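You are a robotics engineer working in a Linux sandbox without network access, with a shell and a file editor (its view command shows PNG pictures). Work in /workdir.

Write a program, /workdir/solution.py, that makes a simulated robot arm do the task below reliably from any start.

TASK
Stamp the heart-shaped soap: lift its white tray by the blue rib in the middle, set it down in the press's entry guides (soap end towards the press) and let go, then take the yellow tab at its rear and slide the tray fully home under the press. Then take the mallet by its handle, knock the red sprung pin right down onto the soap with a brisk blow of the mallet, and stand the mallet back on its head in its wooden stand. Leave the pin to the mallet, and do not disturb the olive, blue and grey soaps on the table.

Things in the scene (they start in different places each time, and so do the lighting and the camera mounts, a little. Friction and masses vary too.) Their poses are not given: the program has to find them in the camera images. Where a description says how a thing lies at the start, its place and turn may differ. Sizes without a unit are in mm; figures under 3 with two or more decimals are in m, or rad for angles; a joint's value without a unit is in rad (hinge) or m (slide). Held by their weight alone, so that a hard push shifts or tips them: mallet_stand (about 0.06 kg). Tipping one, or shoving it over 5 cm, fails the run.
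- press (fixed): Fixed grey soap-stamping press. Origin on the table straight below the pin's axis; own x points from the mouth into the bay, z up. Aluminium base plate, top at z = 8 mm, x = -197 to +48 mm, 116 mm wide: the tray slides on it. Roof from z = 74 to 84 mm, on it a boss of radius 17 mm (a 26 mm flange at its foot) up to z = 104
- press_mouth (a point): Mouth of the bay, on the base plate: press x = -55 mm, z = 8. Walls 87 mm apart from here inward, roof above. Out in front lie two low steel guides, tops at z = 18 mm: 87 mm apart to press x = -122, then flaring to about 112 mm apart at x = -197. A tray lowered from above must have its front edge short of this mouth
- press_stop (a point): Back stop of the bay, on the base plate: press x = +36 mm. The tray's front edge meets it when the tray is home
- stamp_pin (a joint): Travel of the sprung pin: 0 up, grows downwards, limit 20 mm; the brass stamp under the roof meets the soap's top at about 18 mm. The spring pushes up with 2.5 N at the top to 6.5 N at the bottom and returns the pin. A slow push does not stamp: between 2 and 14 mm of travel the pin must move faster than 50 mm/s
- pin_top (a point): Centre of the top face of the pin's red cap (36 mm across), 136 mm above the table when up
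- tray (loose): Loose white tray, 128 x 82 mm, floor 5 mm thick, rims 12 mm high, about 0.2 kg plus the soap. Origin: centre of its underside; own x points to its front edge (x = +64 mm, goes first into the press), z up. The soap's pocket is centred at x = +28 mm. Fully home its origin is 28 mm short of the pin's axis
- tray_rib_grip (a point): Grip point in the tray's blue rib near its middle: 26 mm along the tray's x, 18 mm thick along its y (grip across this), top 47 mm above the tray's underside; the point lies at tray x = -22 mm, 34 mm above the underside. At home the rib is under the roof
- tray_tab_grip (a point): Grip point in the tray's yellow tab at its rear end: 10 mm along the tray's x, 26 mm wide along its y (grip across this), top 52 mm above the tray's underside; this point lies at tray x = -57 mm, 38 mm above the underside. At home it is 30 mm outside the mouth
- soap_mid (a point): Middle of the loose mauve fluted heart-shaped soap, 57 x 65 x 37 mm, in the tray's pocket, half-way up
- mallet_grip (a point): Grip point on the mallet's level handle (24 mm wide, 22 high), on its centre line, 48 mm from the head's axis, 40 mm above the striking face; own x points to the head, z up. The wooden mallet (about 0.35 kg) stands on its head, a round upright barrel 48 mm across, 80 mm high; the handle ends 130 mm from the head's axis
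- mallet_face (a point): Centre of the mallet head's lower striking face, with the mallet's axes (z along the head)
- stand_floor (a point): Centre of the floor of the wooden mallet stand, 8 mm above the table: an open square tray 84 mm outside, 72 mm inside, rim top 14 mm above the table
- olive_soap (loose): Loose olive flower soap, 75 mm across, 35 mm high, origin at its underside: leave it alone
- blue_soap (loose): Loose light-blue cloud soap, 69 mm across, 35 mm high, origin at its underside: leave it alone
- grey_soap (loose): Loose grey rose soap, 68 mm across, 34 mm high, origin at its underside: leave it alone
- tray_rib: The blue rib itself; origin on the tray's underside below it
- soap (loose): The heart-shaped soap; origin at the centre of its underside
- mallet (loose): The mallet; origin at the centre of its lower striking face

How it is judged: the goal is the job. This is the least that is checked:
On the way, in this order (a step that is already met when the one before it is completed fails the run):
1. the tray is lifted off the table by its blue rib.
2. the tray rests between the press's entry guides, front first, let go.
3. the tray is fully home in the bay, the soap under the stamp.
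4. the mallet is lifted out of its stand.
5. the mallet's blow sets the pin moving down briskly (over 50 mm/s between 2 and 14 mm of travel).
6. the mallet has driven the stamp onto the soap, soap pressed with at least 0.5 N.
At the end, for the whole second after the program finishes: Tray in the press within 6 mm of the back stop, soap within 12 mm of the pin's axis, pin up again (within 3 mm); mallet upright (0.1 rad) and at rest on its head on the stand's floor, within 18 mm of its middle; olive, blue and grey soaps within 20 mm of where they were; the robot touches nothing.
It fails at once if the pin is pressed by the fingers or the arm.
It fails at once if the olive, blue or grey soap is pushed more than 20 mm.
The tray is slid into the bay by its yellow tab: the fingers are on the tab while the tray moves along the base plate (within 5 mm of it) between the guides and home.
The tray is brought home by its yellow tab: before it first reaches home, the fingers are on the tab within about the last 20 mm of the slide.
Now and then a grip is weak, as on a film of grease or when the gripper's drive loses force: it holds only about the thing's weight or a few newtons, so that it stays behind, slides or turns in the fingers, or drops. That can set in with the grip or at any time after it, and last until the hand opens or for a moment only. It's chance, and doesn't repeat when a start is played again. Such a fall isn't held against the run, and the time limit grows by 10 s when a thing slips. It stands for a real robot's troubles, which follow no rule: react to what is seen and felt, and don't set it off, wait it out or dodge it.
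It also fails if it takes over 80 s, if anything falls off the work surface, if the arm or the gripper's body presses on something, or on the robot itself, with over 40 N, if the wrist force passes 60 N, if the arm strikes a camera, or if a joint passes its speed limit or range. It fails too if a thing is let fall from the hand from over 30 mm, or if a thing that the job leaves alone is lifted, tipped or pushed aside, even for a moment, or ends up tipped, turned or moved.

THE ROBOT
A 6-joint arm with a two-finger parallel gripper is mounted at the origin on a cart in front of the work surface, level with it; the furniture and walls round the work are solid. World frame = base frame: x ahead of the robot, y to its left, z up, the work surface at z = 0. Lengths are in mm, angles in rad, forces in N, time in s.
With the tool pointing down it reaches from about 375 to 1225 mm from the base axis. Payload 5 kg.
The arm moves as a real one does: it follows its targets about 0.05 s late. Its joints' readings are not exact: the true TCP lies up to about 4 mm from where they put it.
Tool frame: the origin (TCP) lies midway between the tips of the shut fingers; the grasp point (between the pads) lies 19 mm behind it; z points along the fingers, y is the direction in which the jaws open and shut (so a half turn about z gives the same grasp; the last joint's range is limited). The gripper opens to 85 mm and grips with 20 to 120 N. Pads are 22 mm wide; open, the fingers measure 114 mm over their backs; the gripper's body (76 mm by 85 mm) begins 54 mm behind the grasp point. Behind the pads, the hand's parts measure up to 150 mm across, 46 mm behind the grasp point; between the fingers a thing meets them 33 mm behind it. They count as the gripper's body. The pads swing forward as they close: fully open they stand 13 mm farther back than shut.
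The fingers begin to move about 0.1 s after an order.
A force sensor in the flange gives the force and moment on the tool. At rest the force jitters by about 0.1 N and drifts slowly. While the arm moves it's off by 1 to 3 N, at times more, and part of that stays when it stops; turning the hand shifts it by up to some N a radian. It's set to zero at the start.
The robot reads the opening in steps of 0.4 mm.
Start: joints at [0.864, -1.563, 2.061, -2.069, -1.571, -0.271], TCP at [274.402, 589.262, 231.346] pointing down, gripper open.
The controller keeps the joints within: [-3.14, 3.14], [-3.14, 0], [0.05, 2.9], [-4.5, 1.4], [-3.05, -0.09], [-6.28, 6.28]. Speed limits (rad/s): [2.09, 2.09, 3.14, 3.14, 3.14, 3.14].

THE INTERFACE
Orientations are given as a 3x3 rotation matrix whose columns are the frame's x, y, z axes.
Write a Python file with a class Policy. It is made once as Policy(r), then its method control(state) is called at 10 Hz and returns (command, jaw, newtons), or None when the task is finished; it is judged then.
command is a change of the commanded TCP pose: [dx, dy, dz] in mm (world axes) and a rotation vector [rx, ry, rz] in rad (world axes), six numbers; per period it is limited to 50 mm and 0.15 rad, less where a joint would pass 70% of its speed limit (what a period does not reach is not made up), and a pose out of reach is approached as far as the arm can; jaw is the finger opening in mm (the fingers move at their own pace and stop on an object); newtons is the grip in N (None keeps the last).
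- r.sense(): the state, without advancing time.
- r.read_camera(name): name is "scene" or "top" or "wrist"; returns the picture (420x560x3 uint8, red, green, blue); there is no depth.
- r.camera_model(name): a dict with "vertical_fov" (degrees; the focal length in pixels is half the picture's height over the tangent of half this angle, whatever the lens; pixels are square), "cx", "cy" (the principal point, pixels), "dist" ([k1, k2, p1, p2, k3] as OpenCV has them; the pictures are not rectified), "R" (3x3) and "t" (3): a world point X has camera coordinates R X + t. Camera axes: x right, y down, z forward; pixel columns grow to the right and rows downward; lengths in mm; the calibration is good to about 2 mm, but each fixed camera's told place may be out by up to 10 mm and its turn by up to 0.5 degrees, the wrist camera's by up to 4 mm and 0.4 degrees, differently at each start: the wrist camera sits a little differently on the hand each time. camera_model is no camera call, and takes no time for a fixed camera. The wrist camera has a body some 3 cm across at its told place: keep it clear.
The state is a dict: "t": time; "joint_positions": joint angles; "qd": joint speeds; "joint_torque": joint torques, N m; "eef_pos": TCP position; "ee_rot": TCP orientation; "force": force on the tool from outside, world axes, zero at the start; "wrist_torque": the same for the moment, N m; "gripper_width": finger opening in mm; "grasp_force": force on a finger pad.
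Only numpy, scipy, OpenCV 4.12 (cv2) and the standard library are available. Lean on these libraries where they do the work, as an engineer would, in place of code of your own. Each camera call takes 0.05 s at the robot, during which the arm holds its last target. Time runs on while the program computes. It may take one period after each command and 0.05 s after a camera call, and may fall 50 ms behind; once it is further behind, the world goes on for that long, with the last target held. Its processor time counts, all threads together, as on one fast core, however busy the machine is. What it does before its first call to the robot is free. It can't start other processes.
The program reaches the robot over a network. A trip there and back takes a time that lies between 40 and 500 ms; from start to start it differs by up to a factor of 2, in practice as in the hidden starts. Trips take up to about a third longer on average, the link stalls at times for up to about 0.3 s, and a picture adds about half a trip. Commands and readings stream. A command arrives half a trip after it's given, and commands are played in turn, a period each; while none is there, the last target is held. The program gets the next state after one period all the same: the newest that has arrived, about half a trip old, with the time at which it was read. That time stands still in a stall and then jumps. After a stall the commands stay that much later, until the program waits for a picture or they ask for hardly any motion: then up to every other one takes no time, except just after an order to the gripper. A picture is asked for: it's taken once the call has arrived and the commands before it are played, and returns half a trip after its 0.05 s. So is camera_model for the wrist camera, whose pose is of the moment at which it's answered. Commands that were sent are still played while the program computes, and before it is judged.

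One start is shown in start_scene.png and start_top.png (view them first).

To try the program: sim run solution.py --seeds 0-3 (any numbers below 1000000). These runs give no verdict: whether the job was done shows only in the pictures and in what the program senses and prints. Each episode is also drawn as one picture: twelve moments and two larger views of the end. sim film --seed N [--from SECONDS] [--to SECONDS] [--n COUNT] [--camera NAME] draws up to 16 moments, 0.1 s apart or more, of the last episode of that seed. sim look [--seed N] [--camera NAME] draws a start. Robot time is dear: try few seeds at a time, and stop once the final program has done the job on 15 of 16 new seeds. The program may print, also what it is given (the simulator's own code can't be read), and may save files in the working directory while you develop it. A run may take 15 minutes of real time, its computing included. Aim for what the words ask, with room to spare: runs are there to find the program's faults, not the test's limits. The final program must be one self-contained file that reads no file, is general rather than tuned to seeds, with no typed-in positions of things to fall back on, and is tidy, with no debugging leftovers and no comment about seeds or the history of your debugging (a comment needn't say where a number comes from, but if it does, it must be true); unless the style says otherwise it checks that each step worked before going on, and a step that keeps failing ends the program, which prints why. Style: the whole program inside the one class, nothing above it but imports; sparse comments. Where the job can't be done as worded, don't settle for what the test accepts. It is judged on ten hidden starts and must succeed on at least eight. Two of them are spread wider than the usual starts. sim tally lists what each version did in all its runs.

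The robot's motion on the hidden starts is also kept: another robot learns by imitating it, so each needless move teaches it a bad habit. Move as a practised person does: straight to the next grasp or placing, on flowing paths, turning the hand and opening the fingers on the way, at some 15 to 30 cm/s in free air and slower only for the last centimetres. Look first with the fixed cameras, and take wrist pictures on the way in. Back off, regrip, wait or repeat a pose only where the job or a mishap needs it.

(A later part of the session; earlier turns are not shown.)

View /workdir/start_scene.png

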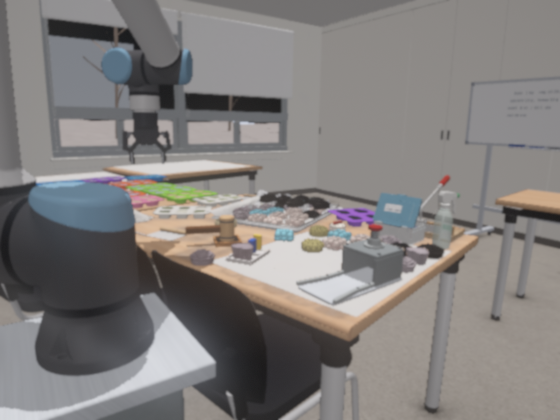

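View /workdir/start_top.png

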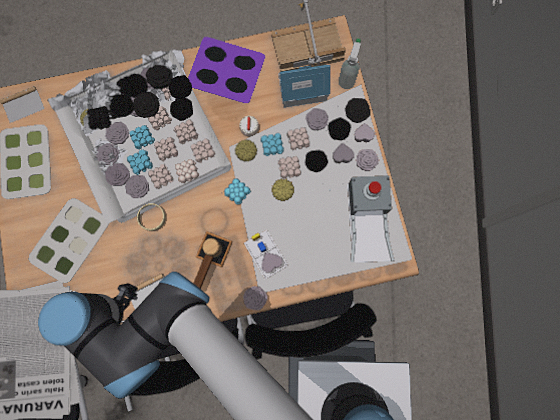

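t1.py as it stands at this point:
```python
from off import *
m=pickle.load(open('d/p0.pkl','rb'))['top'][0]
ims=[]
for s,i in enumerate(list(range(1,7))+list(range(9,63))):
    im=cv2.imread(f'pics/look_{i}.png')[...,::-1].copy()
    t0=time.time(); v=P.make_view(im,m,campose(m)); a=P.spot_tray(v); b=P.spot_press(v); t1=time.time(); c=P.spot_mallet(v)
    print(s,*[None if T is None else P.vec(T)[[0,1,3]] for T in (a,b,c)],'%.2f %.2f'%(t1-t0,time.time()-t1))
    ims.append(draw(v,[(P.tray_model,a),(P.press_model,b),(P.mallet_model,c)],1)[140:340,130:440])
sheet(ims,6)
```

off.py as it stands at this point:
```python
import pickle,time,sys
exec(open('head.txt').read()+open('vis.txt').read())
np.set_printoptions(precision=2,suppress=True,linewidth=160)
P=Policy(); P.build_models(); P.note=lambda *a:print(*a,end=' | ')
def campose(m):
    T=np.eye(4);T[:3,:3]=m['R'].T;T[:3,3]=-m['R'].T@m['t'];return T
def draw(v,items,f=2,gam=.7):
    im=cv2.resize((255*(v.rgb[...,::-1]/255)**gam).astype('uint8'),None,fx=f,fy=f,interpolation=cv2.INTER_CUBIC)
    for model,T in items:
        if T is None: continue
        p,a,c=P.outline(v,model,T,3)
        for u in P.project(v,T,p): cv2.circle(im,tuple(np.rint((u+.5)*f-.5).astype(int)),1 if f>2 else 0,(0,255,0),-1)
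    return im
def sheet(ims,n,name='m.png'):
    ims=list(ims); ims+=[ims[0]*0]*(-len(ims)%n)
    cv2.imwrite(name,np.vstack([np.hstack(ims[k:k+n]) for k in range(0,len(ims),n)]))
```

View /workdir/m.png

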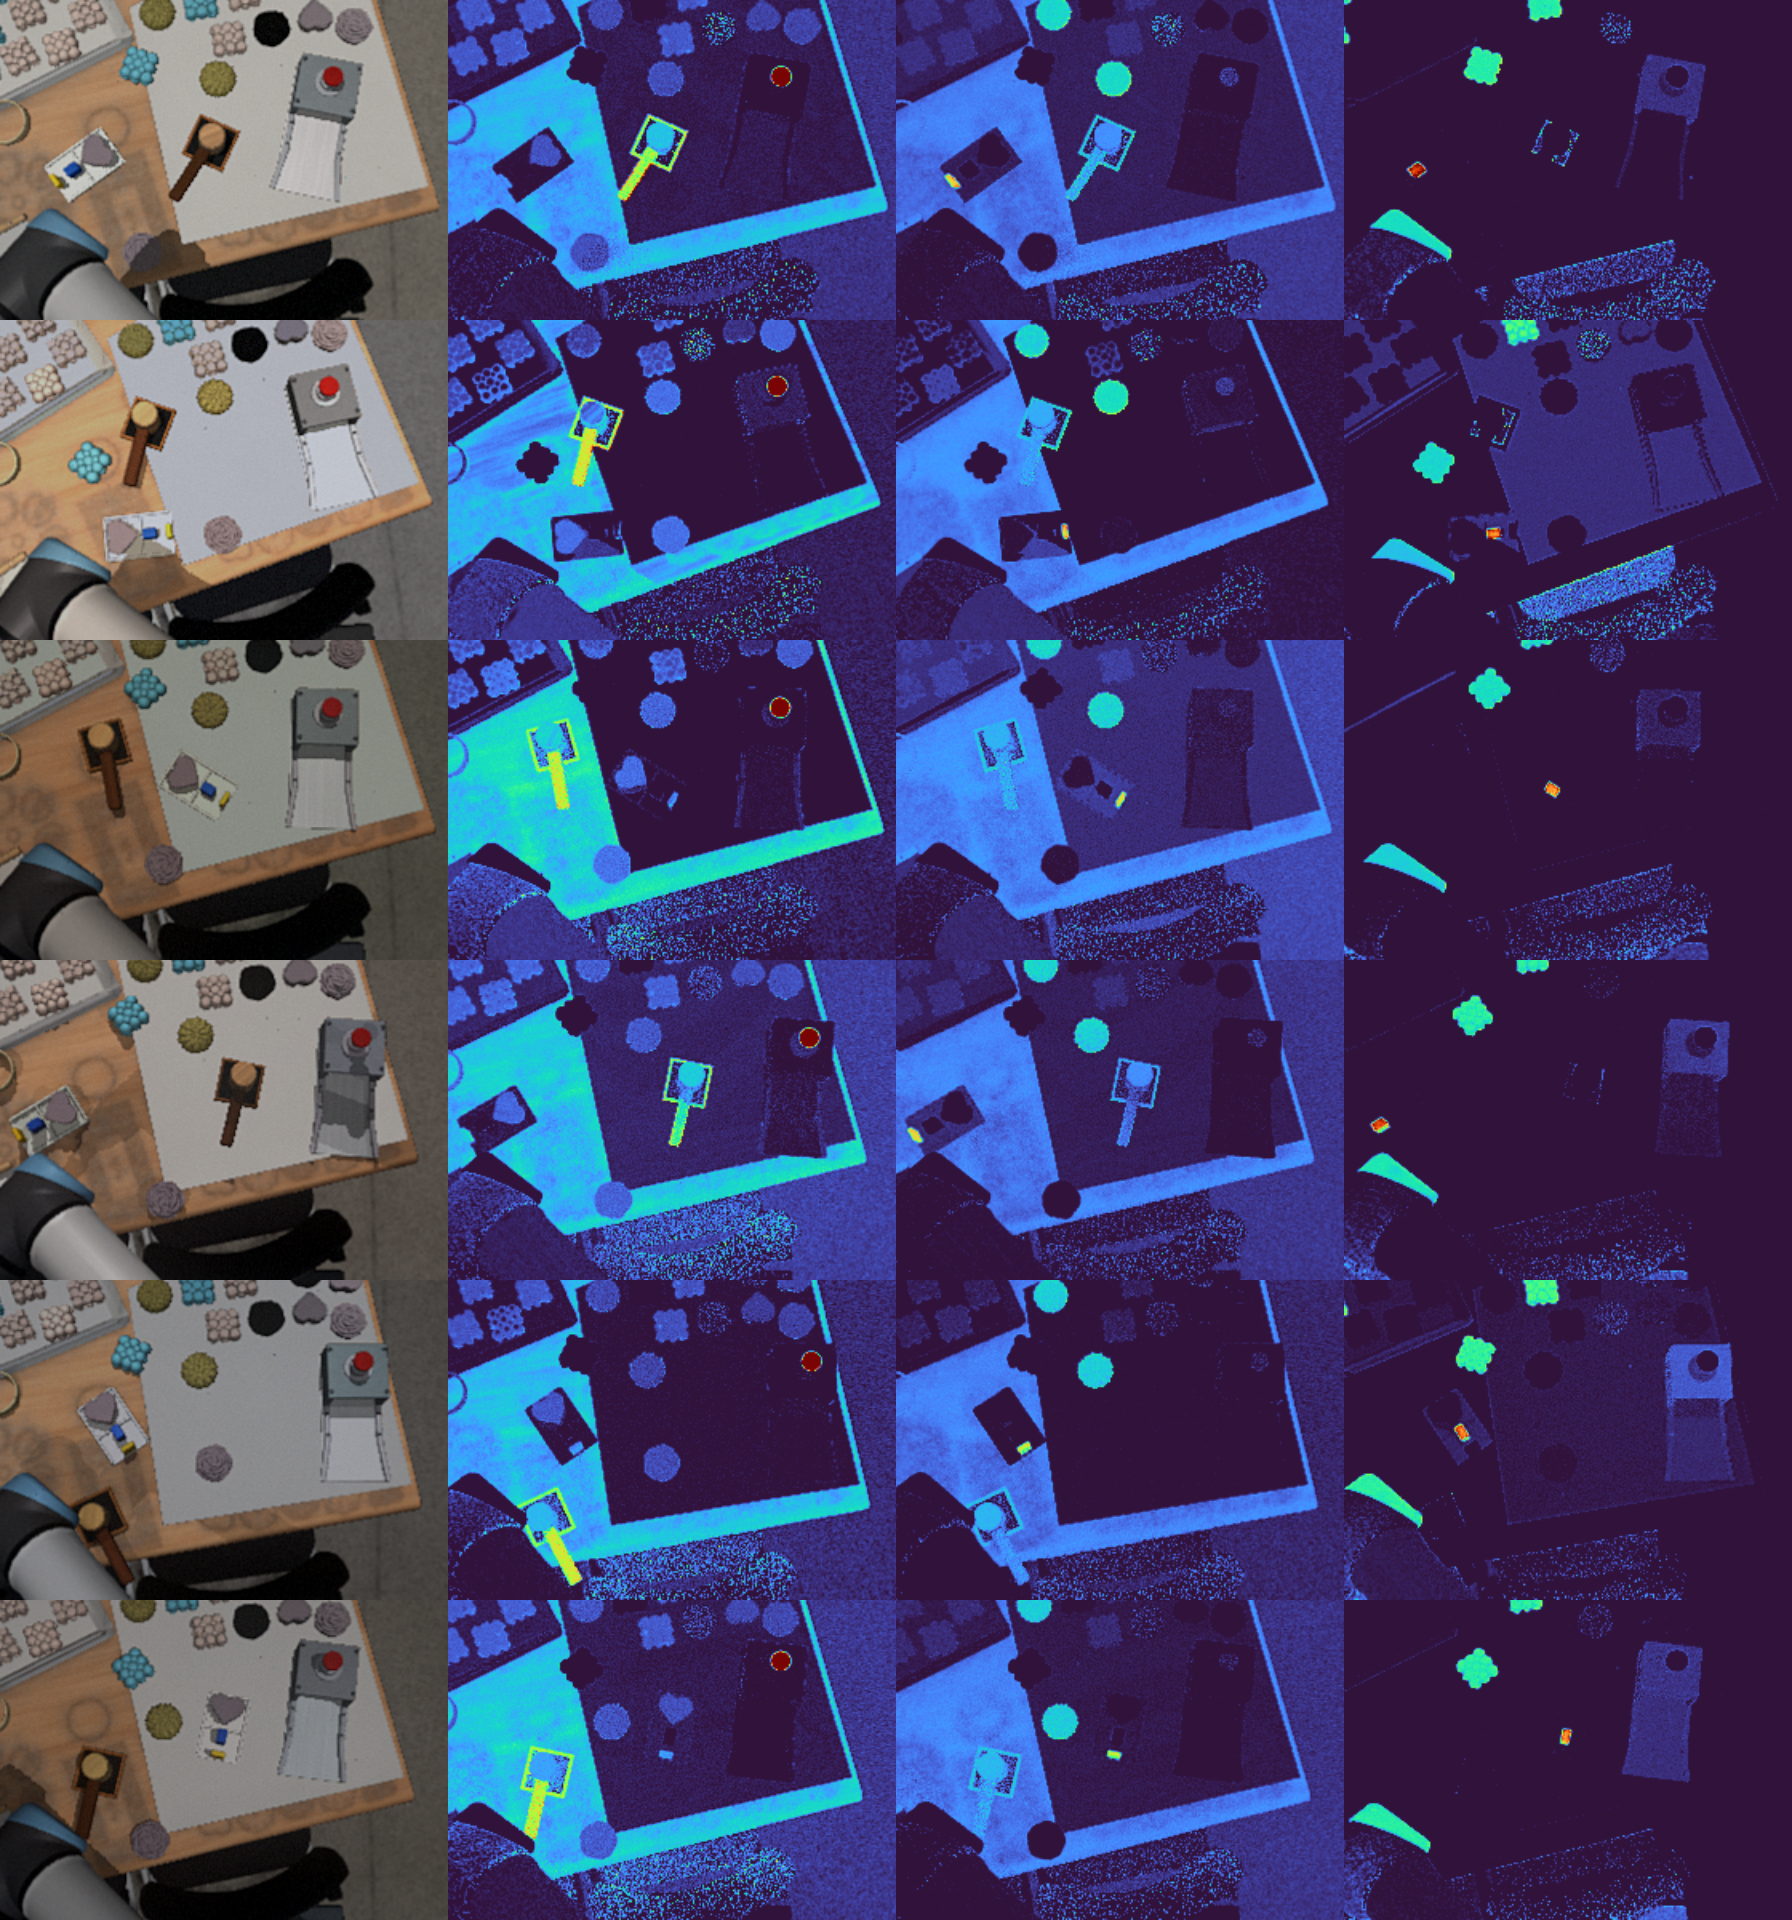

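```bash
cd /workdir; python3 - <<'E'
s=open('vis.txt').read()
i=s.index("    def blobs(")
s=s[:i]+'''    def blobs(self, view, cue, levels, z, smallest, largest):
        """Patches of a cue whose area lies in a range of square millimetres: centre at height z, pixels."""
        cue = cv2.medianBlur(cue, 3)
        found = []
        for level in levels:
            _, labels, stats, centres = cv2.connectedComponentsWithStats((cue > level).astype(np.uint8))
            for i in np.flatnonzero(stats[1:, cv2.CC_STAT_AREA] >= 6) + 1:
                p = self.unproject(view, centres[i], z)
                area = stats[i, cv2.CC_STAT_AREA] * (np.linalg.norm(p - view.pose[:3, 3]) / view.K[0, 0]) ** 2
                if smallest < area < largest and all(np.linalg.norm(p - q) > 10 for q, _ in found):
                    found.append((p, np.argwhere(labels == i)[:, ::-1].astype(float)))
        return found

    def spot_tray(self, view):
        blue, yellow, red = (view.cues[c] for c in ("blue", "yellow", "red"))
        ribs = self.blobs(view, np.minimum(blue, -1.5 * yellow), (0.6, 0.45, 0.3), 40, 150, 2500)
        tabs = self.blobs(view, yellow * (red < 0.7 * yellow), (0.55, 0.4, 0.3), 44, 70, 2200)
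        fits = []
        for (rib, _), (tab, _) in itertools.product(ribs, tabs):
            if abs(np.hypot(*(rib - tab)[:2]) - 35) < 14:
                T = self.at(rib[0], rib[1], 0, np.arctan2(*(rib - tab)[1::-1])) @ self.at(22)
                T = self.search(view, self.tray_model, T, pivot=self.at(-22), blur=1.0, spans={
                    0: np.arange(-6, 7, 2), 1: np.arange(-4, 5, 2), 3: np.arange(-0.24, 0.25, 0.04)})
                fits.append(self.fit(view, self.tray_model, T, [4, 4, 0, 0.05, 0, 0], (2, 1.5)))
        return self.best(fits, 0.4)

    def spot_press(self, view):
        faces = [(cloud * [1, 1, 0] + [0, 0, cloud[:, 2].max() - 1], cue) for cloud, cue in self.press_model]
        fits = []
        for p, _ in self.blobs(view, view.cues["red"], (1.4, 1.1, 0.8), 135, 600, 1800):
            T = self.at(p[0], p[1], 0, np.arctan2(p[1], p[0]))
            T = self.search(view, faces, T, {0: [-3, 0, 3], 1: [-3, 0, 3], 3: np.arange(-1.5, 1.5, 0.025)}, 1.0)
            fits.append(self.fit(view, self.press_model, T, [5, 5, 0, 0.05, 0, 0], (2, 1.5)))
        return self.best(fits, 0.5)

    def spot_mallet(self, view):
        brown = view.cues["red"] * (view.rgb[..., 0] < 0.75 * np.percentile(view.rgb[::4, ::4, 0], 90))
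        width = int(14 * view.K[0, 0] / view.pose[2, 3]) | 1
        disc = cv2.getStructuringElement(cv2.MORPH_ELLIPSE, (width, width))
        brown = cv2.morphologyEx(cv2.medianBlur(brown, 3), cv2.MORPH_OPEN, disc)
        fits = []
        for p, pixels in self.blobs(view, brown, (0.75, 0.65, 0.55, 0.45), 48, 1300, 4500):
            middle, axes, spread = cv2.PCACompute2(pixels, None)
            if spread[0, 0] < 4 * spread[1, 0]:
                continue
            along = self.unproject(view, middle[0] + axes[0], 48) - p
            for turn in (0, np.pi):
                T = self.at(p[0], p[1], 8, np.arctan2(along[1], along[0]) + turn) @ self.at(77)
                T = self.search(view, self.mallet_model, T, pivot=self.at(-77), blur=1.0, spans={
                    0: np.arange(-21, 22, 3), 1: np.arange(-6, 7, 2), 3: np.arange(-0.2, 0.21, 0.04)})
                fits.append(self.fit(view, self.mallet_model, T, [5, 5, 0, 0.05, 0, 0], (2, 1.5)))
        return self.best(fits, 0.5)

    def best(self, fits, least):
        T, share = max(fits, key=lambda fit: fit[1], default=(None, 0))
        self.note(np.array([f[1] for f in fits]))
        return T if share > least else None
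'''
open('vis.txt','w').write(s)
E
python3 t1.py
```

View /workdir/m.png

```text
[0.82] | [0.94] | [0.73 0.84] | 0 [490.87 460.88  -0.92] [627.66  13.82  -0.2 ] [531.83 224.18  -0.54] 0.08 0.03
[0.73] | [0.8] | [0.59 0.94] | 1 [446.47 326.09  -2.65] [677.45  76.6    0.2 ] [572.68 231.01   0.04] 0.07 0.03
[0.81] | [0.84] | [0.61 0.72] | 2 [520.66 485.75  -1.19] [643.67   2.86  -0.12] [535.84 305.29  -0.09] 0.07 0.03
[0.72] | [0.88] | [0.72 0.89] | 3 [603.19 336.95  -0.71] [620.57  54.99  -0.1 ] [453.61 251.4   -0.48] 0.07 0.03
[0.72] | [0.83] | [0.74 0.97] | 4 [420.86 281.14  -2.65] [643.22   6.67  -0.04] [503.02 446.09  -0.11] 0.07 0.03
[0.75] | [0.82] | [0.64 0.85] | 5 [385.68 299.4   -0.38] [562.73 129.69  -0.06] [570.52 383.56  -0.34] 0.07 0.03
[0.81] | [0.81] | [] | 6 [483.95 344.15  -0.31] [646.68  -6.61  -0.06] None 0.07 0.00
[0.74] | [0.87] | [0.54 0.94] | 7 [471.24 405.39   2.6 ] [628.55 -11.39  -0.1 ] [415.54 282.85  -0.32] 0.07 0.03
[0.81] | [0.88] | [0.51 0.92] | 8 [395.06 358.     1.67] [645.26  20.37   0.2 ] [609.42 343.9   -0.22] 0.07 0.03
[0.7] | [0.82 0.24] | [0.62 0.95] | 9 [452.25 248.68   0.93] [573.19  51.29   0.02] [578.29 358.89  -0.74] 0.10 0.03
[0.74] | [0.75] | [] | 10 [565.07 345.06   0.02] [635.49  29.17   0.08] None 0.08 0.00
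[0.72] | [0.83] | [0.57 1.  ] | 11 [424.51 202.68  -2.88] [620.47 -23.95  -0.21] [621.66 357.83  -0.21] 0.08 0.03
[0.8] | [0.79] | [0.67 0.87] | 12 [573.5  398.78   1.55] [610.06 -26.65  -0.14] [498.86 234.28  -0.09] 0.07 0.03
[0.71] | [0.84 0.3 ] | [0.77 0.89] | 13 [414.57 216.48   2.09] [648.41 -28.08   0.2 ] [596.46 432.9    0.12] 0.11 0.03
[0.78] | [0.89] | [0.79 0.97] | 14 [459.18 397.39   2.28] [596.92 128.54  -0.03] [368.75 293.99   0.29] 0.07 0.03
[0.8] | [0.77] | [] | 15 [431.02 299.9   -2.46] [632.25 -61.45   0.08] None 0.08 0.00
[0.82] | [0.76] | [0.71 0.94] | 16 [550.34 323.82   2.83] [645.11 -30.79  -0.07] [485.43 139.03   0.46] 0.08 0.03
[0.88] | [0.8  0.26] | [0.68 0.95] | 17 [525.73 248.87   0.97] [643.73  15.75  -0.04] [604.14 423.03   0.2 ] 0.11 0.03
[0.76] | [0.8] | [] | 18 [429.51 297.81  -2.4 ] [603.96 -13.48  -0.22] None 0.07 0.00
[0.7] | [0.86] | [0.59 0.84] | 19 [564.41 262.21  -2.4 ] [643.79  63.81  -0.17] [418.59 363.4    0.07] 0.07 0.03
[0.78] | [0.6] | [0.46 0.87] | 20 [506.36 189.39   2.15] [655.19   8.8    0.01] [438.72 436.05   0.07] 0.09 0.03
[0.7] | [0.75] | [0.61 0.67] | 21 [522.92 246.51   2.88] [583.13  74.5   -0.19] [558.72 443.76   0.26] 0.08 0.03
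[0.61] | [0.72] | [0.6  0.95 0.49 0.64] | 22 [517.61 174.08   2.7 ] [573.54  -1.58   0.03] [528.06 380.05  -0.54] 0.08 0.06
[0.86] | [0.78 0.32] | [0.74 0.78] | 23 [462.75 447.87  -1.18] [621.54 -10.1   -0.19] [525.64 191.32  -0.26] 0.10 0.03
[0.81] | [0.83 0.36] | [0.82 0.89] | 24 [498.09 368.55   1.62] [616.98 -54.04  -0.01] [512.3  193.25   0.2 ] 0.11 0.03
[0.79] | [0.74] | [0.56 0.86] | 25 [497.8  526.87  -1.03] [626.17 -33.45  -0.08] [571.85 167.34  -0.24] 0.08 0.03
[0.78] | [0.81] | [0.55 0.78] | 26 [453.41 464.49   2.02] [649.74  -2.36  -0.01] [479.01 159.59  -0.21] 0.08 0.03
[0.77 0.27] | [0.74] | [0.43 0.92] | 27 [437.98 280.06   1.44] [632.59 100.23  -0.12] [639.77 388.76   0.4 ] 0.09 0.03
[0.84] | [0.84] | [0.82 0.95] | 28 [558.3  382.74  -3.14] [677.69  42.26  -0.11] [451.91 207.3   -0.18] 0.08 0.03
[0.77] | [0.81] | [0.73 0.92] | 29 [528.3  361.71   2.6 ] [594.11 -50.02  -0.12] [531.49 139.78  -0.28] 0.07 0.03
[0.79] | [0.72] | [0.74 0.84] | 30 [453.08 353.6    2.5 ] [618.73  -9.43  -0.  ] [574.75 469.23  -0.16] 0.08 0.03
[0.77] | [0.68] | [0.66 0.92] | 31 [571.87 375.16  -0.87] [689.19 -13.51   0.06] [501.68 137.15   0.59] 0.07 0.03
[0.88] | [0.7] | [0.79 0.86 0.58 0.41] | 32 [497.23 465.61  -0.15] [630.03  -1.54   0.03] [419.   333.27  -0.01] 0.07 0.06
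[0.77] | [0.83] | [0.83 0.97] | 33 [519.37 476.16   1.62] [583.24  95.31  -0.21] [515.26 296.64  -0.17] 0.07 0.03
[0.75] | [0.85 0.26] | [] | 34 [507.22 384.94  -2.61] [660.24 100.97   0.08] None 0.11 0.00
[0.77] | [0.84 0.4 ] | [0.58 0.87 0.74 0.87] | 35 [529.02 360.68   2.57] [649.87  74.62   0.17] [514.37 509.03   0.22] 0.11 0.06
[0.86] | [0.75] | [0.71 0.95] | 36 [436.37 334.11  -1.51] [610.04 -43.63  -0.1 ] [446.97 150.43  -0.38] 0.07 0.03
[0.67] | [0.85] | [0.71 0.95] | 37 [442.05 308.98  -1.23] [589.44  35.65   0.06] [505.09 168.06   0.28] 0.07 0.03
[0.8] | [0.87] | [] | 38 [521.4  331.68  -1.7 ] [565.17 -22.69  -0.05] None 0.08 0.00
[0.73] | [0.88 0.37] | [0.62 0.92 0.26 0.43] | 39 [540.59 360.45   2.05] [600.53 103.02  -0.05] [503.29 526.97   0.65] 0.11 0.06
[0.78] | [0.93] | [0.55 0.84] | 40 [450.14 188.57  -0.  ] [611.7  -19.21  -0.32] [585.64 426.66  -0.14] 0.08 0.03
[0.89] | [0.83] | [0.51 0.84] | 41 [454.24 216.33  -1.58] [610.66  47.17   0.13] [589.36 407.45  -0.07] 0.08 0.03
[0.78] | [0.84 0.36] | [0.57 0.92] | 42 [526.97 408.54   0.62] [617.22 -37.89  -0.  ] [354.94 430.84   0.5 ] 0.12 0.03
[0.82] | [0.83] | [0.69 0.83] | 43 [581.14 448.91  -0.82] [630.7   17.14  -0.02] [510.21 295.32   0.54] 0.08 0.03
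[0.79] | [0.81] | [0.59 0.75] | 44 [497.2  306.86  -0.24] [599.24   7.71  -0.11] [467.67 450.36   0.  ] 0.08 0.03
[0.8] | [0.78] | [0.66 0.97] | 45 [482.58 210.97  -2.42] [598.66  13.63   0.15] [595.81 396.9   -0.2 ] 0.08 0.03
[0.58] | [0.78] | [0.55 0.95] | 46 [468.29 236.38  -2.66] [622.38  -5.58   0.03] [578.66 403.22   0.02] 0.08 0.03
[0.76] | [0.92] | [0.54 0.89] | 47 [471.72 298.2   -2.7 ] [617.19  -9.22  -0.12] [555.49 170.5   -0.24] 0.07 0.03
[0.8] | [0.82] | [] | 48 [523.92 386.4   -1.42] [625.51  97.51   0.13] None 0.08 0.00
[0.76] | [0.81] | [0.53 0.92] | 49 [524.52 409.83  -1.52] [591.18  -5.95   0.01] [618.42 262.12  -0.19] 0.07 0.03
[0.83] | [0.8] | [0.7 0.8] | 50 [515.96 393.13   1.9 ] [633.16  42.18   0.18] [480.13 212.92   0.09] 0.08 0.03
[0.67] | [0.84 0.31] | [0.82 0.92] | 51 [545.69 317.78   0.67] [639.56  34.45  -0.14] [545.73 455.62   0.46] 0.11 0.03
[0.75] | [0.88] | [0.5  0.95] | 52 [455.93 500.03   0.45] [612.11  -4.96  -0.14] [418.77 327.87   0.1 ] 0.08 0.03
[0.72] | [0.85] | [0.55 0.85] | 53 [481.14 247.23  -2.52] [613.2  -60.73   0.17] [465.97 392.83  -0.25] 0.08 0.03
[0.79] | [0.74] | [0.79 0.81] | 54 [467.51 472.76  -2.65] [651.35  32.35  -0.1 ] [443.84 195.78  -0.2 ] 0.08 0.03
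[0.83] | [0.78] | [0.37 0.76 0.24 0.42] | 55 [527.7  182.36   1.72] [641.95  -3.9    0.04] [394.68 369.35  -0.16] 0.09 0.06
[0.86] | [0.72] | [0.88 0.95] | 56 [553.42 450.77  -0.76] [646.7   38.54   0.1 ] [419.21 335.92   0.21] 0.08 0.03
[0.62] | [0.88] | [0.72 0.97] | 57 [535.1  268.67   0.85] [606.99  66.28  -0.04] [440.44 336.85  -0.69] 0.08 0.03
[0.67] | [0.79] | [0.55 0.82] | 58 [561.6  200.93  -0.19] [657.38  15.6   -0.13] [477.19 429.63  -0.2 ] 0.08 0.03
[0.57] | [0.85] | [0.7  0.84] | 59 [453.12 173.95  -0.88] [624.58   2.81   0.08] [446.36 467.57   0.49] 0.07 0.03
```

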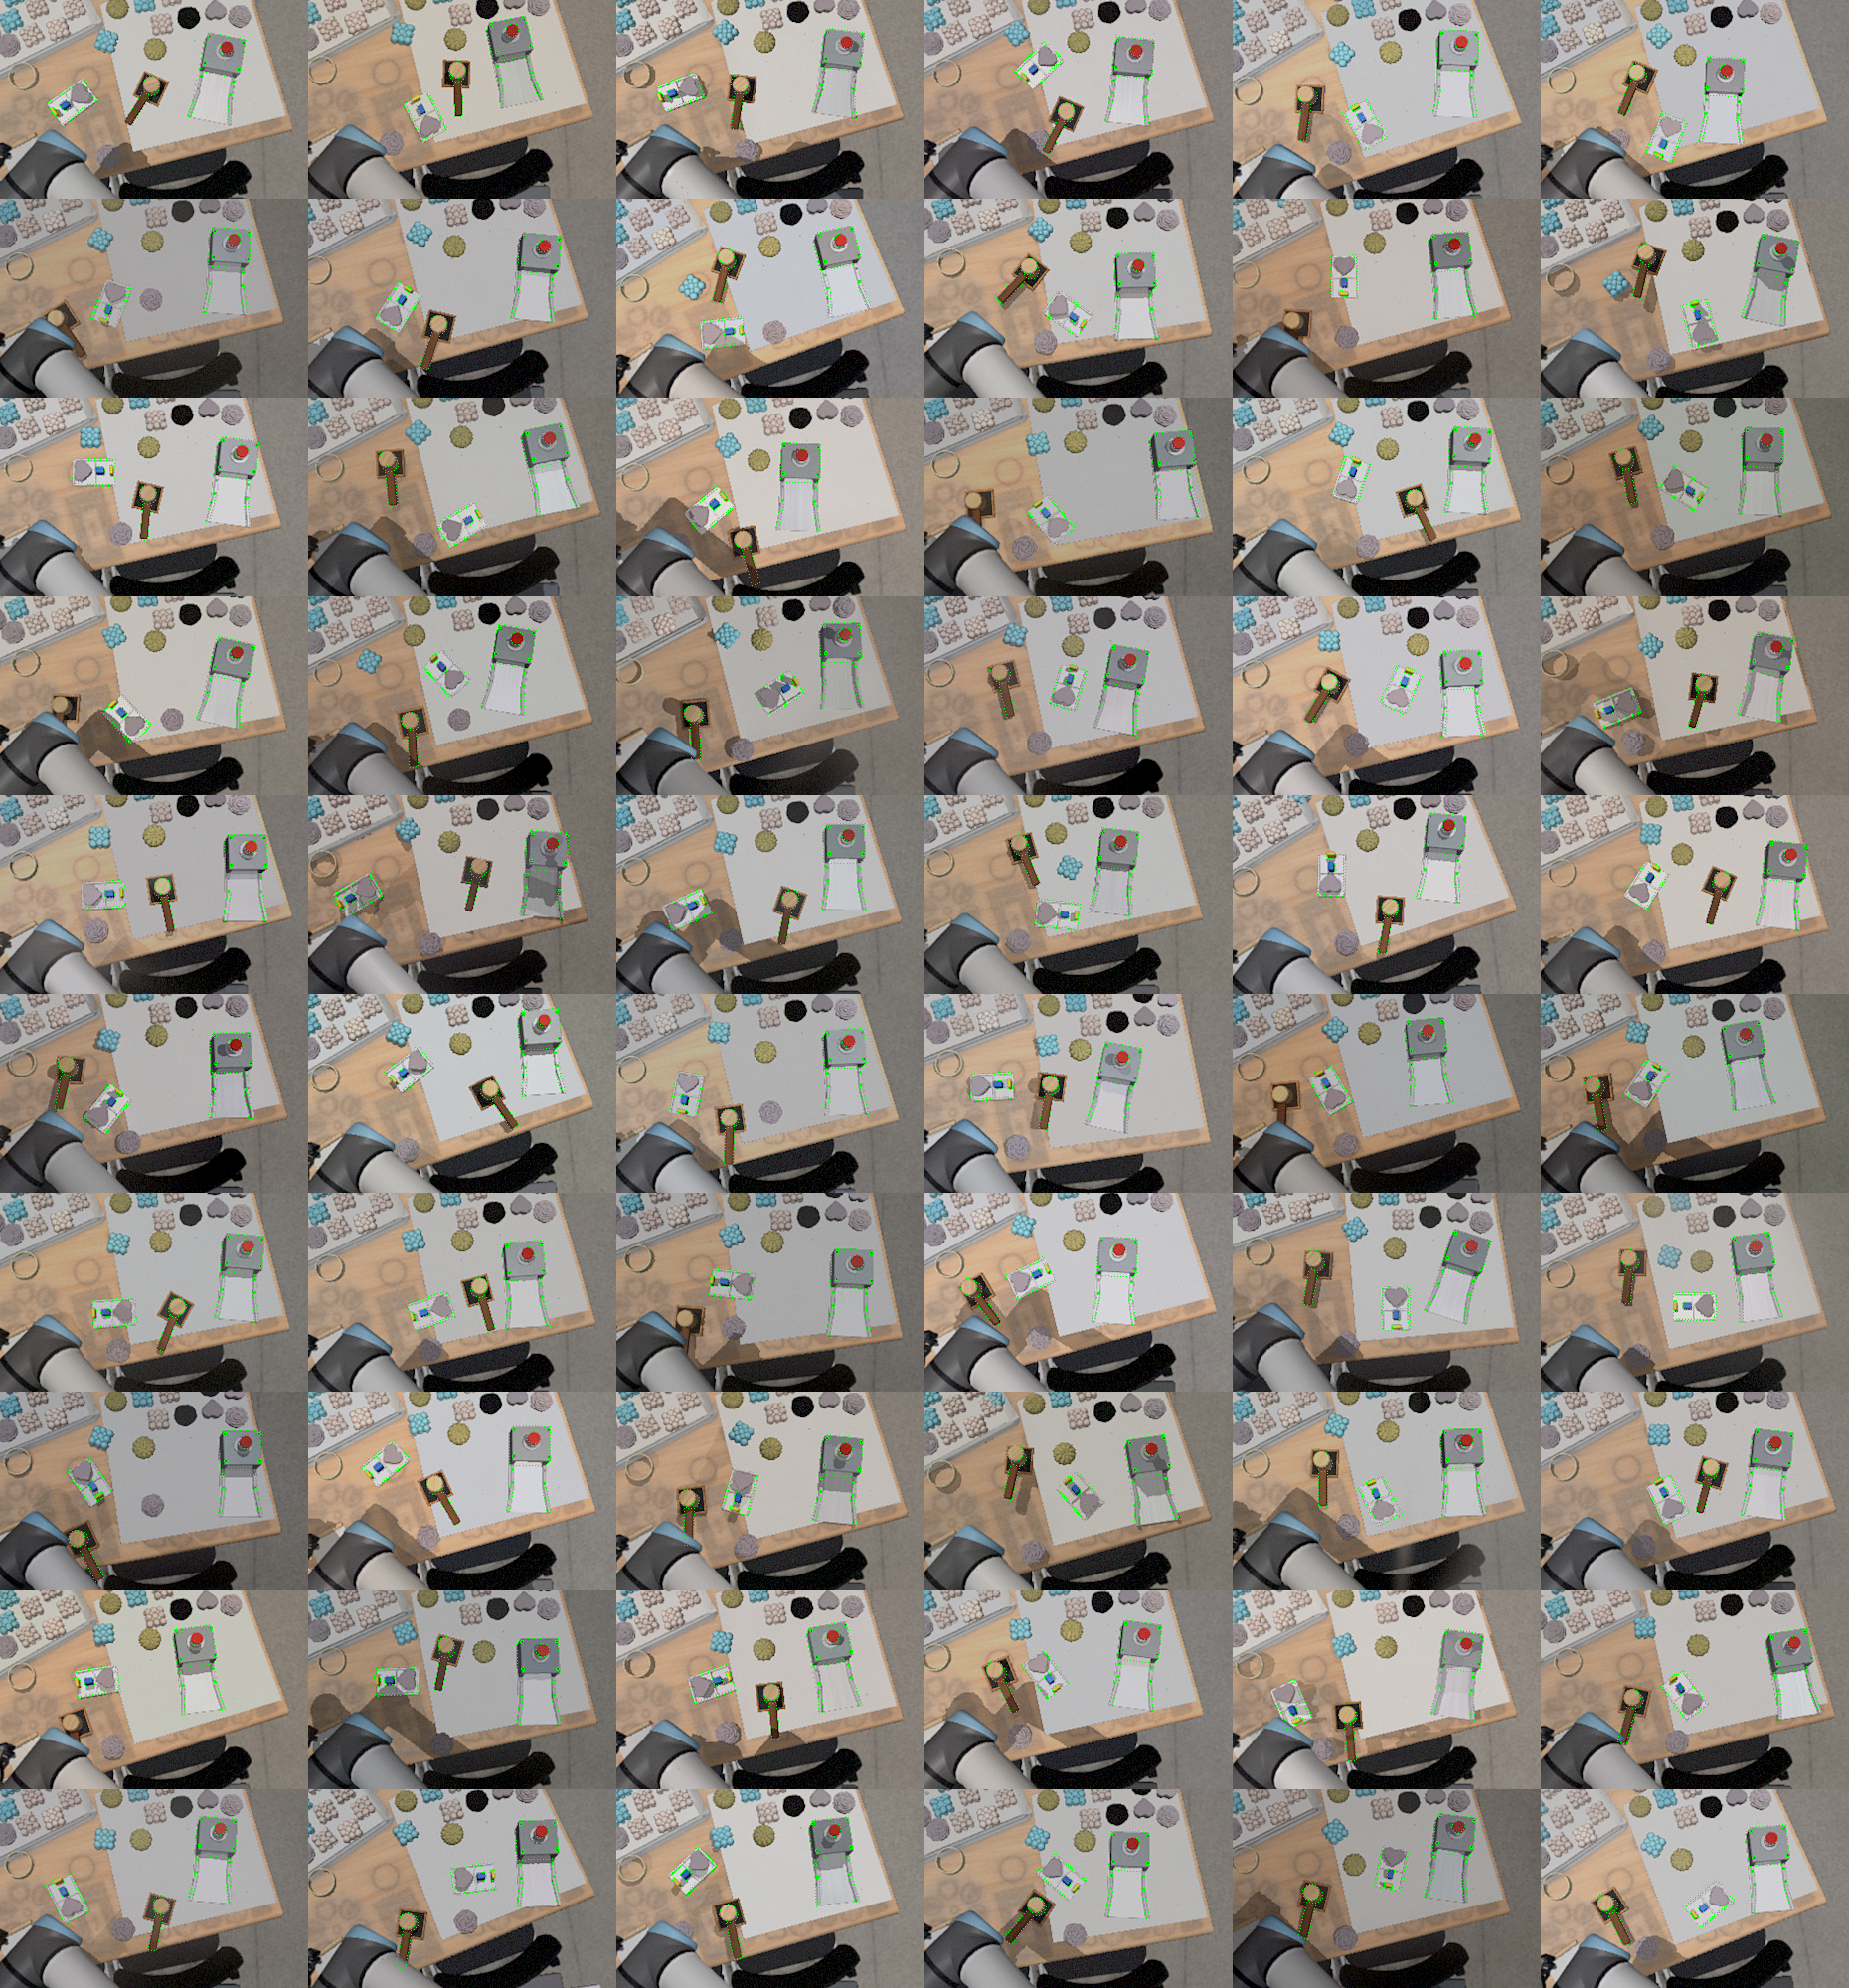

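```bash
cd /workdir; python3 - <<'E'
s=open('vis.txt').read()
s=s.replace("        self.note(np.array([f[1] for f in fits]))\n","")
s=s.replace("""                fits.append(self.fit(view, self.mallet_model, T, [5, 5, 0, 0.05, 0, 0], (2, 1.5)))
        return self.best(fits, 0.5)
""","""                T, share = self.fit(view, self.mallet_model, T, [5, 5, 0, 0.05, 0, 0], (2, 1.5))
                top, floor = (self.sample(view, "dark", T, self.disc(0, 0, z, r)) for z, r in ((80, 12), (0, 32)))
                fits.append((T, share + 0.15 * np.clip(np.median(floor) - np.median(top), 0, 1)))
        return self.best(fits, 0.6)

    def sample(self, view, cue, T, points):
        where = self.project(view, T, points).astype(np.float32)[None]
        return cv2.remap(view.cues[cue], where, None, cv2.INTER_LINEAR, borderMode=cv2.BORDER_REPLICATE)[0]
""")
open('vis.txt','w').write(s)
E
cat > act.txt <<'E'
    FLIP = np.diag([1.0, -1.0, -1.0])
    FAST, SLOW, TURN = 270.0, 60.0, 1.35

    def __init__(self, r):
        self.build_models()
        self.r = r
        self.state = r.sense()
        self.target = self.vec(self.hand())
        self.jaw, self.newtons = 85.0, 40.0
        self.table = 0.0
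        self.steps = self.job()

    def control(self, state):
        self.state = state
        try:
            return next(self.steps, None)
        except RuntimeError as reason:
            print("Stopped:", reason)
            return None

    def hand(self):
        T = np.eye(4)
        T[:3, :3] = self.state["ee_rot"] @ self.FLIP
        T[:3, 3] = self.state["eef_pos"]
        return T @ self.at(z=19)

    def command(self, pose):
        old, new = (self.mat(p) @ self.at(z=-19) for p in (self.target, pose))
        self.target = np.array(pose)
        turn = Rotation.from_matrix(new[:3, :3] @ old[:3, :3].T).as_rotvec()
        return np.r_[new[:3, 3] - old[:3, 3], turn], self.jaw, self.newtons

    def hold(self, periods):
        for _ in range(periods):
            yield self.command(self.target)

    def move(self, *legs, stop=None, ramp=4):
        times, poses = [0.0], [self.target]
        for T, speed in legs:
            pose = self.vec(T)
            step = pose - poses[-1]
            times.append(times[-1] + max(np.linalg.norm(step[:3]) / speed, np.linalg.norm(step[3:]) / self.TURN, 0.01))
            poses.append(pose)
        ticks = np.linspace(0, times[-1], int(np.ceil(times[-1] * 10 - 0.2).clip(1)) + 1)
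        window = np.hanning(ramp + 2)[1:-1]
        steps = [np.convolve(np.diff(np.interp(ticks, times, axis)), window / window.sum()) for axis in np.transpose(poses)]
        for pose in self.target + np.cumsum(np.transpose(steps), 0):
            if stop and stop():
                return False
            yield self.command(pose)
        return True

    def look(self, name):
        picture = self.r.read_camera(name)
        self.state = self.r.sense()
        if name != "wrist":
            model = self.r.camera_model(name)
            return self.make_view(picture, model, self.camera_pose(model))
        hand = self.hand()
        view = self.make_view(picture, self.lens, hand @ self.eye)
        half = self.state["gripper_width"] / 2
        tip = -20 + 13 * (half / 42.5) ** 2
        for part in [self.box((-12, 12), (s * half, s * (half + 14)), (tip, tip + 45)) for s in (-1, 1)] + [self.box((-20, 16), (-75, 75), (tip + 42, 70))]:
            cv2.fillConvexPoly(view.hidden, cv2.convexHull(self.project(view, hand, part).astype(np.int32)), 1)
        return view

    @staticmethod
    def camera_pose(model):
        T = np.eye(4)
        T[:3, :3], T[:3, 3] = model["R"], model["t"]
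        return np.linalg.inv(T)

    def calibrate(self):
        self.lens = self.r.camera_model("wrist")
        self.eye = np.linalg.inv(self.hand()) @ self.camera_pose(self.lens)
        view = self.look("wrist")
        view.hidden[:] = 0
        half = self.state["gripper_width"] / 2
        strips = [(self.box((11, 11), (s * (half + 1.8), s * (half + 6.7)), (-4, 30)), "any") for s in (-1, 1)]
        hand = self.hand()
        span = np.arange(-6, 6.1, 1)
        T = self.search(view, strips, hand, {0: span, 1: span, 2: span}, 1.0)
        T, share = self.fit(view, strips, T, [4, 4, 4, 0.002, 0.002, 0.002], (3, 2))
        if share > 0.5:
            self.eye = np.linalg.inv(T) @ view.pose

    def refine(self, view, model, T, pivot=None, reach=15):
        span = np.linspace(-reach, reach, 13)
        T = self.search(view, model, T, {0: span, 1: span, 3: np.linspace(-0.1, 0.1, 7)}, 2.0, pivot)
        return self.fit(view, model, T, [5, 5, 2, 0.05, 0, 0])

    def grip(self, newtons):
        self.jaw, self.newtons = 0.0, newtons
        last = np.inf
        for n in range(15):
            yield from self.hold(1)
            width = self.state["gripper_width"]
            if width < 32 and abs(width - last) < 0.9: break
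            last = width

    def release(self, jaw):
        self.jaw = jaw
        yield from self.hold(3)

    def job(self):
        at, inv = self.at, np.linalg.inv
        top = self.look("top")
        tray, press = self.spot_tray(top), self.spot_press(top)
        self.calibrate()
        self.jaw = 46
        rib = at(-22, 0, 35)
        yield from self.move((tray @ rib @ at(-8, 0, 90), self.FAST))
        tray, share = self.refine(self.look("wrist"), self.tray_model, tray, at(-22))
        yield from self.move((tray @ rib @ at(z=35), 200), (tray @ rib @ at(z=10), 150), (tray @ rib, self.SLOW))
        yield from self.grip(40)
        self.look("wrist")
        press[2, 3] = tray[2, 3]
        yield from self.move((tray @ rib @ at(z=135), 220), (press @ at(-135, 142, 170), self.FAST))
        yield from self.hold(1)
        view = self.look("wrist")
        self.fit(view, self.tray_model, self.hand() @ inv(rib), [3, 1, 3, 0.01, 0.05, 0.005])
        cv2.fillConvexPoly(view.hidden, cv2.convexHull(self.project(view, self.hand() @ inv(rib), self.box((-64,64),(-42,42),(0,14))).astype(np.int32)), 1)
        press, share = self.refine(view, self.press_model, press, at(-100))
        press, share = self.fit(view, self.press_marks, press, [3, 3, 1, 0.02, 0, 0], (3, 2))
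        press[2, 3] = tray[2, 3]
        seat = press @ at(-135, 0, 8)
        yield from self.move((seat @ rib @ at(z=105), self.FAST), (seat @ rib @ at(z=17), 200))
        yield from self.hold(1)
        self.look("wrist")
        yield from self.move((seat @ rib @ at(z=0), 40), ramp=2)
        yield from self.hold(3)
        yield from self.move((seat @ rib @ at(z=-1), 40), ramp=1)
        yield from self.hold(3)
        yield from self.release(46)
        tab = at(-57, 0, 39, pitch=-0.25)
        yield from self.move((seat @ tab, 150))
        view = self.look("wrist")
        tray, share = self.fit(view, self.tray_model, seat, [3, 3, 1, 0.02, 0, 0])
        self.fit(view, self.press_marks, press, [3, 3, 1, 0.02, 0, 0])
        mallet = self.spot_mallet(self.look("top"))
        yield from self.grip(25)
        home = press @ at(-28, 0, 8)
        yield from self.move((home @ at(-12) @ tab, 130), (home @ at(-3) @ tab, 40))
        f0 = self.state["force"]
        yield from self.move((home @ at(3) @ tab, 5), ramp=1, stop=lambda: np.linalg.norm(self.state["force"] - f0) > 8)
        yield from self.hold(2)
        self.look("wrist")
        yield from self.release(46)
        mallet[2, 3] += press[2, 3]
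        handle = at(-48, 0, 40)
        yield from self.move((home @ at(-75, 0, 160), 240), (mallet @ handle @ at(-10, 0, 100), self.FAST))
        view = self.look("wrist")
        mallet, share = self.refine(view, self.mallet_model, mallet, at(-48))
        mallet[2, 3] = press[2, 3] + 8
        yield from self.move((mallet @ handle @ at(z=55), 200), (mallet @ handle @ at(z=10), 150), (mallet @ handle, self.SLOW))
        yield from self.grip(70)
        self.look("wrist")
        pin = mallet.copy()
        pin[:3, 3] = press[:3, 3] + [0, 0, 136]
        yield from self.move((mallet @ handle @ at(z=165), 240), (pin @ handle @ at(z=35), self.FAST))
        self.fit(self.look("wrist"), self.mallet_model, self.hand() @ inv(handle), [3, 1, 3, 0.01, 0.05, 0.005])
        for z in (29, 17, 1, -19.5):
            yield self.command(self.vec(pin @ handle @ at(z=z)))
        yield from self.hold(3)
        yield from self.move((pin @ handle @ at(z=35), 200), (mallet @ handle @ at(z=165), self.FAST), (mallet @ handle @ at(z=30), 240))
        self.fit(self.look("wrist"), self.mallet_model, self.hand() @ inv(handle), [3, 1, 3, 0.01, 0.05, 0.005])
        yield from self.move((mallet @ handle @ at(z=6), 100), (mallet @ handle, 30), ramp=3)
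        yield from self.hold(2)
        yield from self.release(46)
        yield from self.move((mallet @ handle @ at(-10, 0, 90), 220))
        self.refine(self.look("wrist"), self.mallet_model, mallet, at(-48))

E
cat > devtail.txt <<'E'


import pickle, os, time
Base = Policy
class Policy(Base):
    def __init__(s, r):
        s.L = dict(st=[], views=[], fits=[], ev=[]); s.nv = -1
        s.tag = "d/run_%s_%d.pkl" % (open("d/tag").read().strip(), time.time_ns() // 10**6 % 10**9)
        super().__init__(r)
    def make_view(s, picture, model, pose):
        v = super().make_view(picture, model, pose); s.nv += 1; v.idx = s.nv
        s.L["views"].append(dict(pic=picture, model=model, pose=pose, state=s.state, hand=s.hand(), hidden=v.hidden, target=s.target)); return v
    def fit(s, view, model, T, *a, **k):
        out = super().fit(view, model, T, *a, **k)
        s.L["fits"].append((view.idx, next((n for n, m in vars(s).items() if m is model), "?"), model, T, out[0].copy(), out[1])); return out
    def control(s, st):
        try: out = super().control(st)
        except Exception:
            import traceback; print(traceback.format_exc()); out = None
        s.L["st"].append((st, s.target.copy(), s.jaw, s.hand()))
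        if out is None or (st["t"] > 76 and not s.L.get("late")):
            s.L["late"] = 1; s.L["eye"] = getattr(s, "eye", None)
            pickle.dump(s.L, open(s.tag, "wb")); print(s.tag)
        return out
E
cat > mk.sh <<'E'
cat head.txt act.txt vis.txt > solution.py; cat solution.py devtail.txt > dev.py
E
cat > show.py <<'E'
from off import *
import glob,os
def load(k):
    return pickle.load(open(k if k.endswith('pkl') else sorted(glob.glob('d/run_*'),key=os.path.getmtime)[int(k)],'rb'))
def view(L,i):
    d=L['views'][i]; v=P.make_view(d['pic'],d['model'],d['pose']); v.hidden=d['hidden']; return v
if __name__=='__main__':
    L=load(sys.argv[1]); ims=[]; inv=np.linalg.inv
    for i,d in enumerate(L['views']):
        v=view(L,i); fs=[f for f in L['fits'] if f[0]==i]
        print('view',i,'t %.2f'%d['state']['t'],'lag',(P.vec(d['hand'])-d['target'])[:3])
        for f in fs: print('   ',f[1],np.round(P.vec(f[4]),3).tolist(),'share %.2f'%f[5],'d',P.vec(inv(f[3])@f[4])*[1,1,1,57.3,57.3,57.3])
        ims.append(draw(v,[(f[2],f[4]) for f in fs],1))
    sheet(ims,4)
    if len(sys.argv)>2:
        for st,tg,jaw,h in L['st']:
            if float(sys.argv[2])<=st['t']<=float(sys.argv[3]): print('%.2f'%st['t'],tg[:4],h[:3,3],'F',st['force'],'M',st['wrist_torque'],jaw,'%.1f %.1f'%(st['gripper_width'],st['grasp_force']))
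E
echo a > d/tag; sh mk.sh; python3 t1.py | awk -F'|' '{print $3}' | tr '\n' ' '; sim run dev.py --seeds 0; python3 show.py -1 0 99
```

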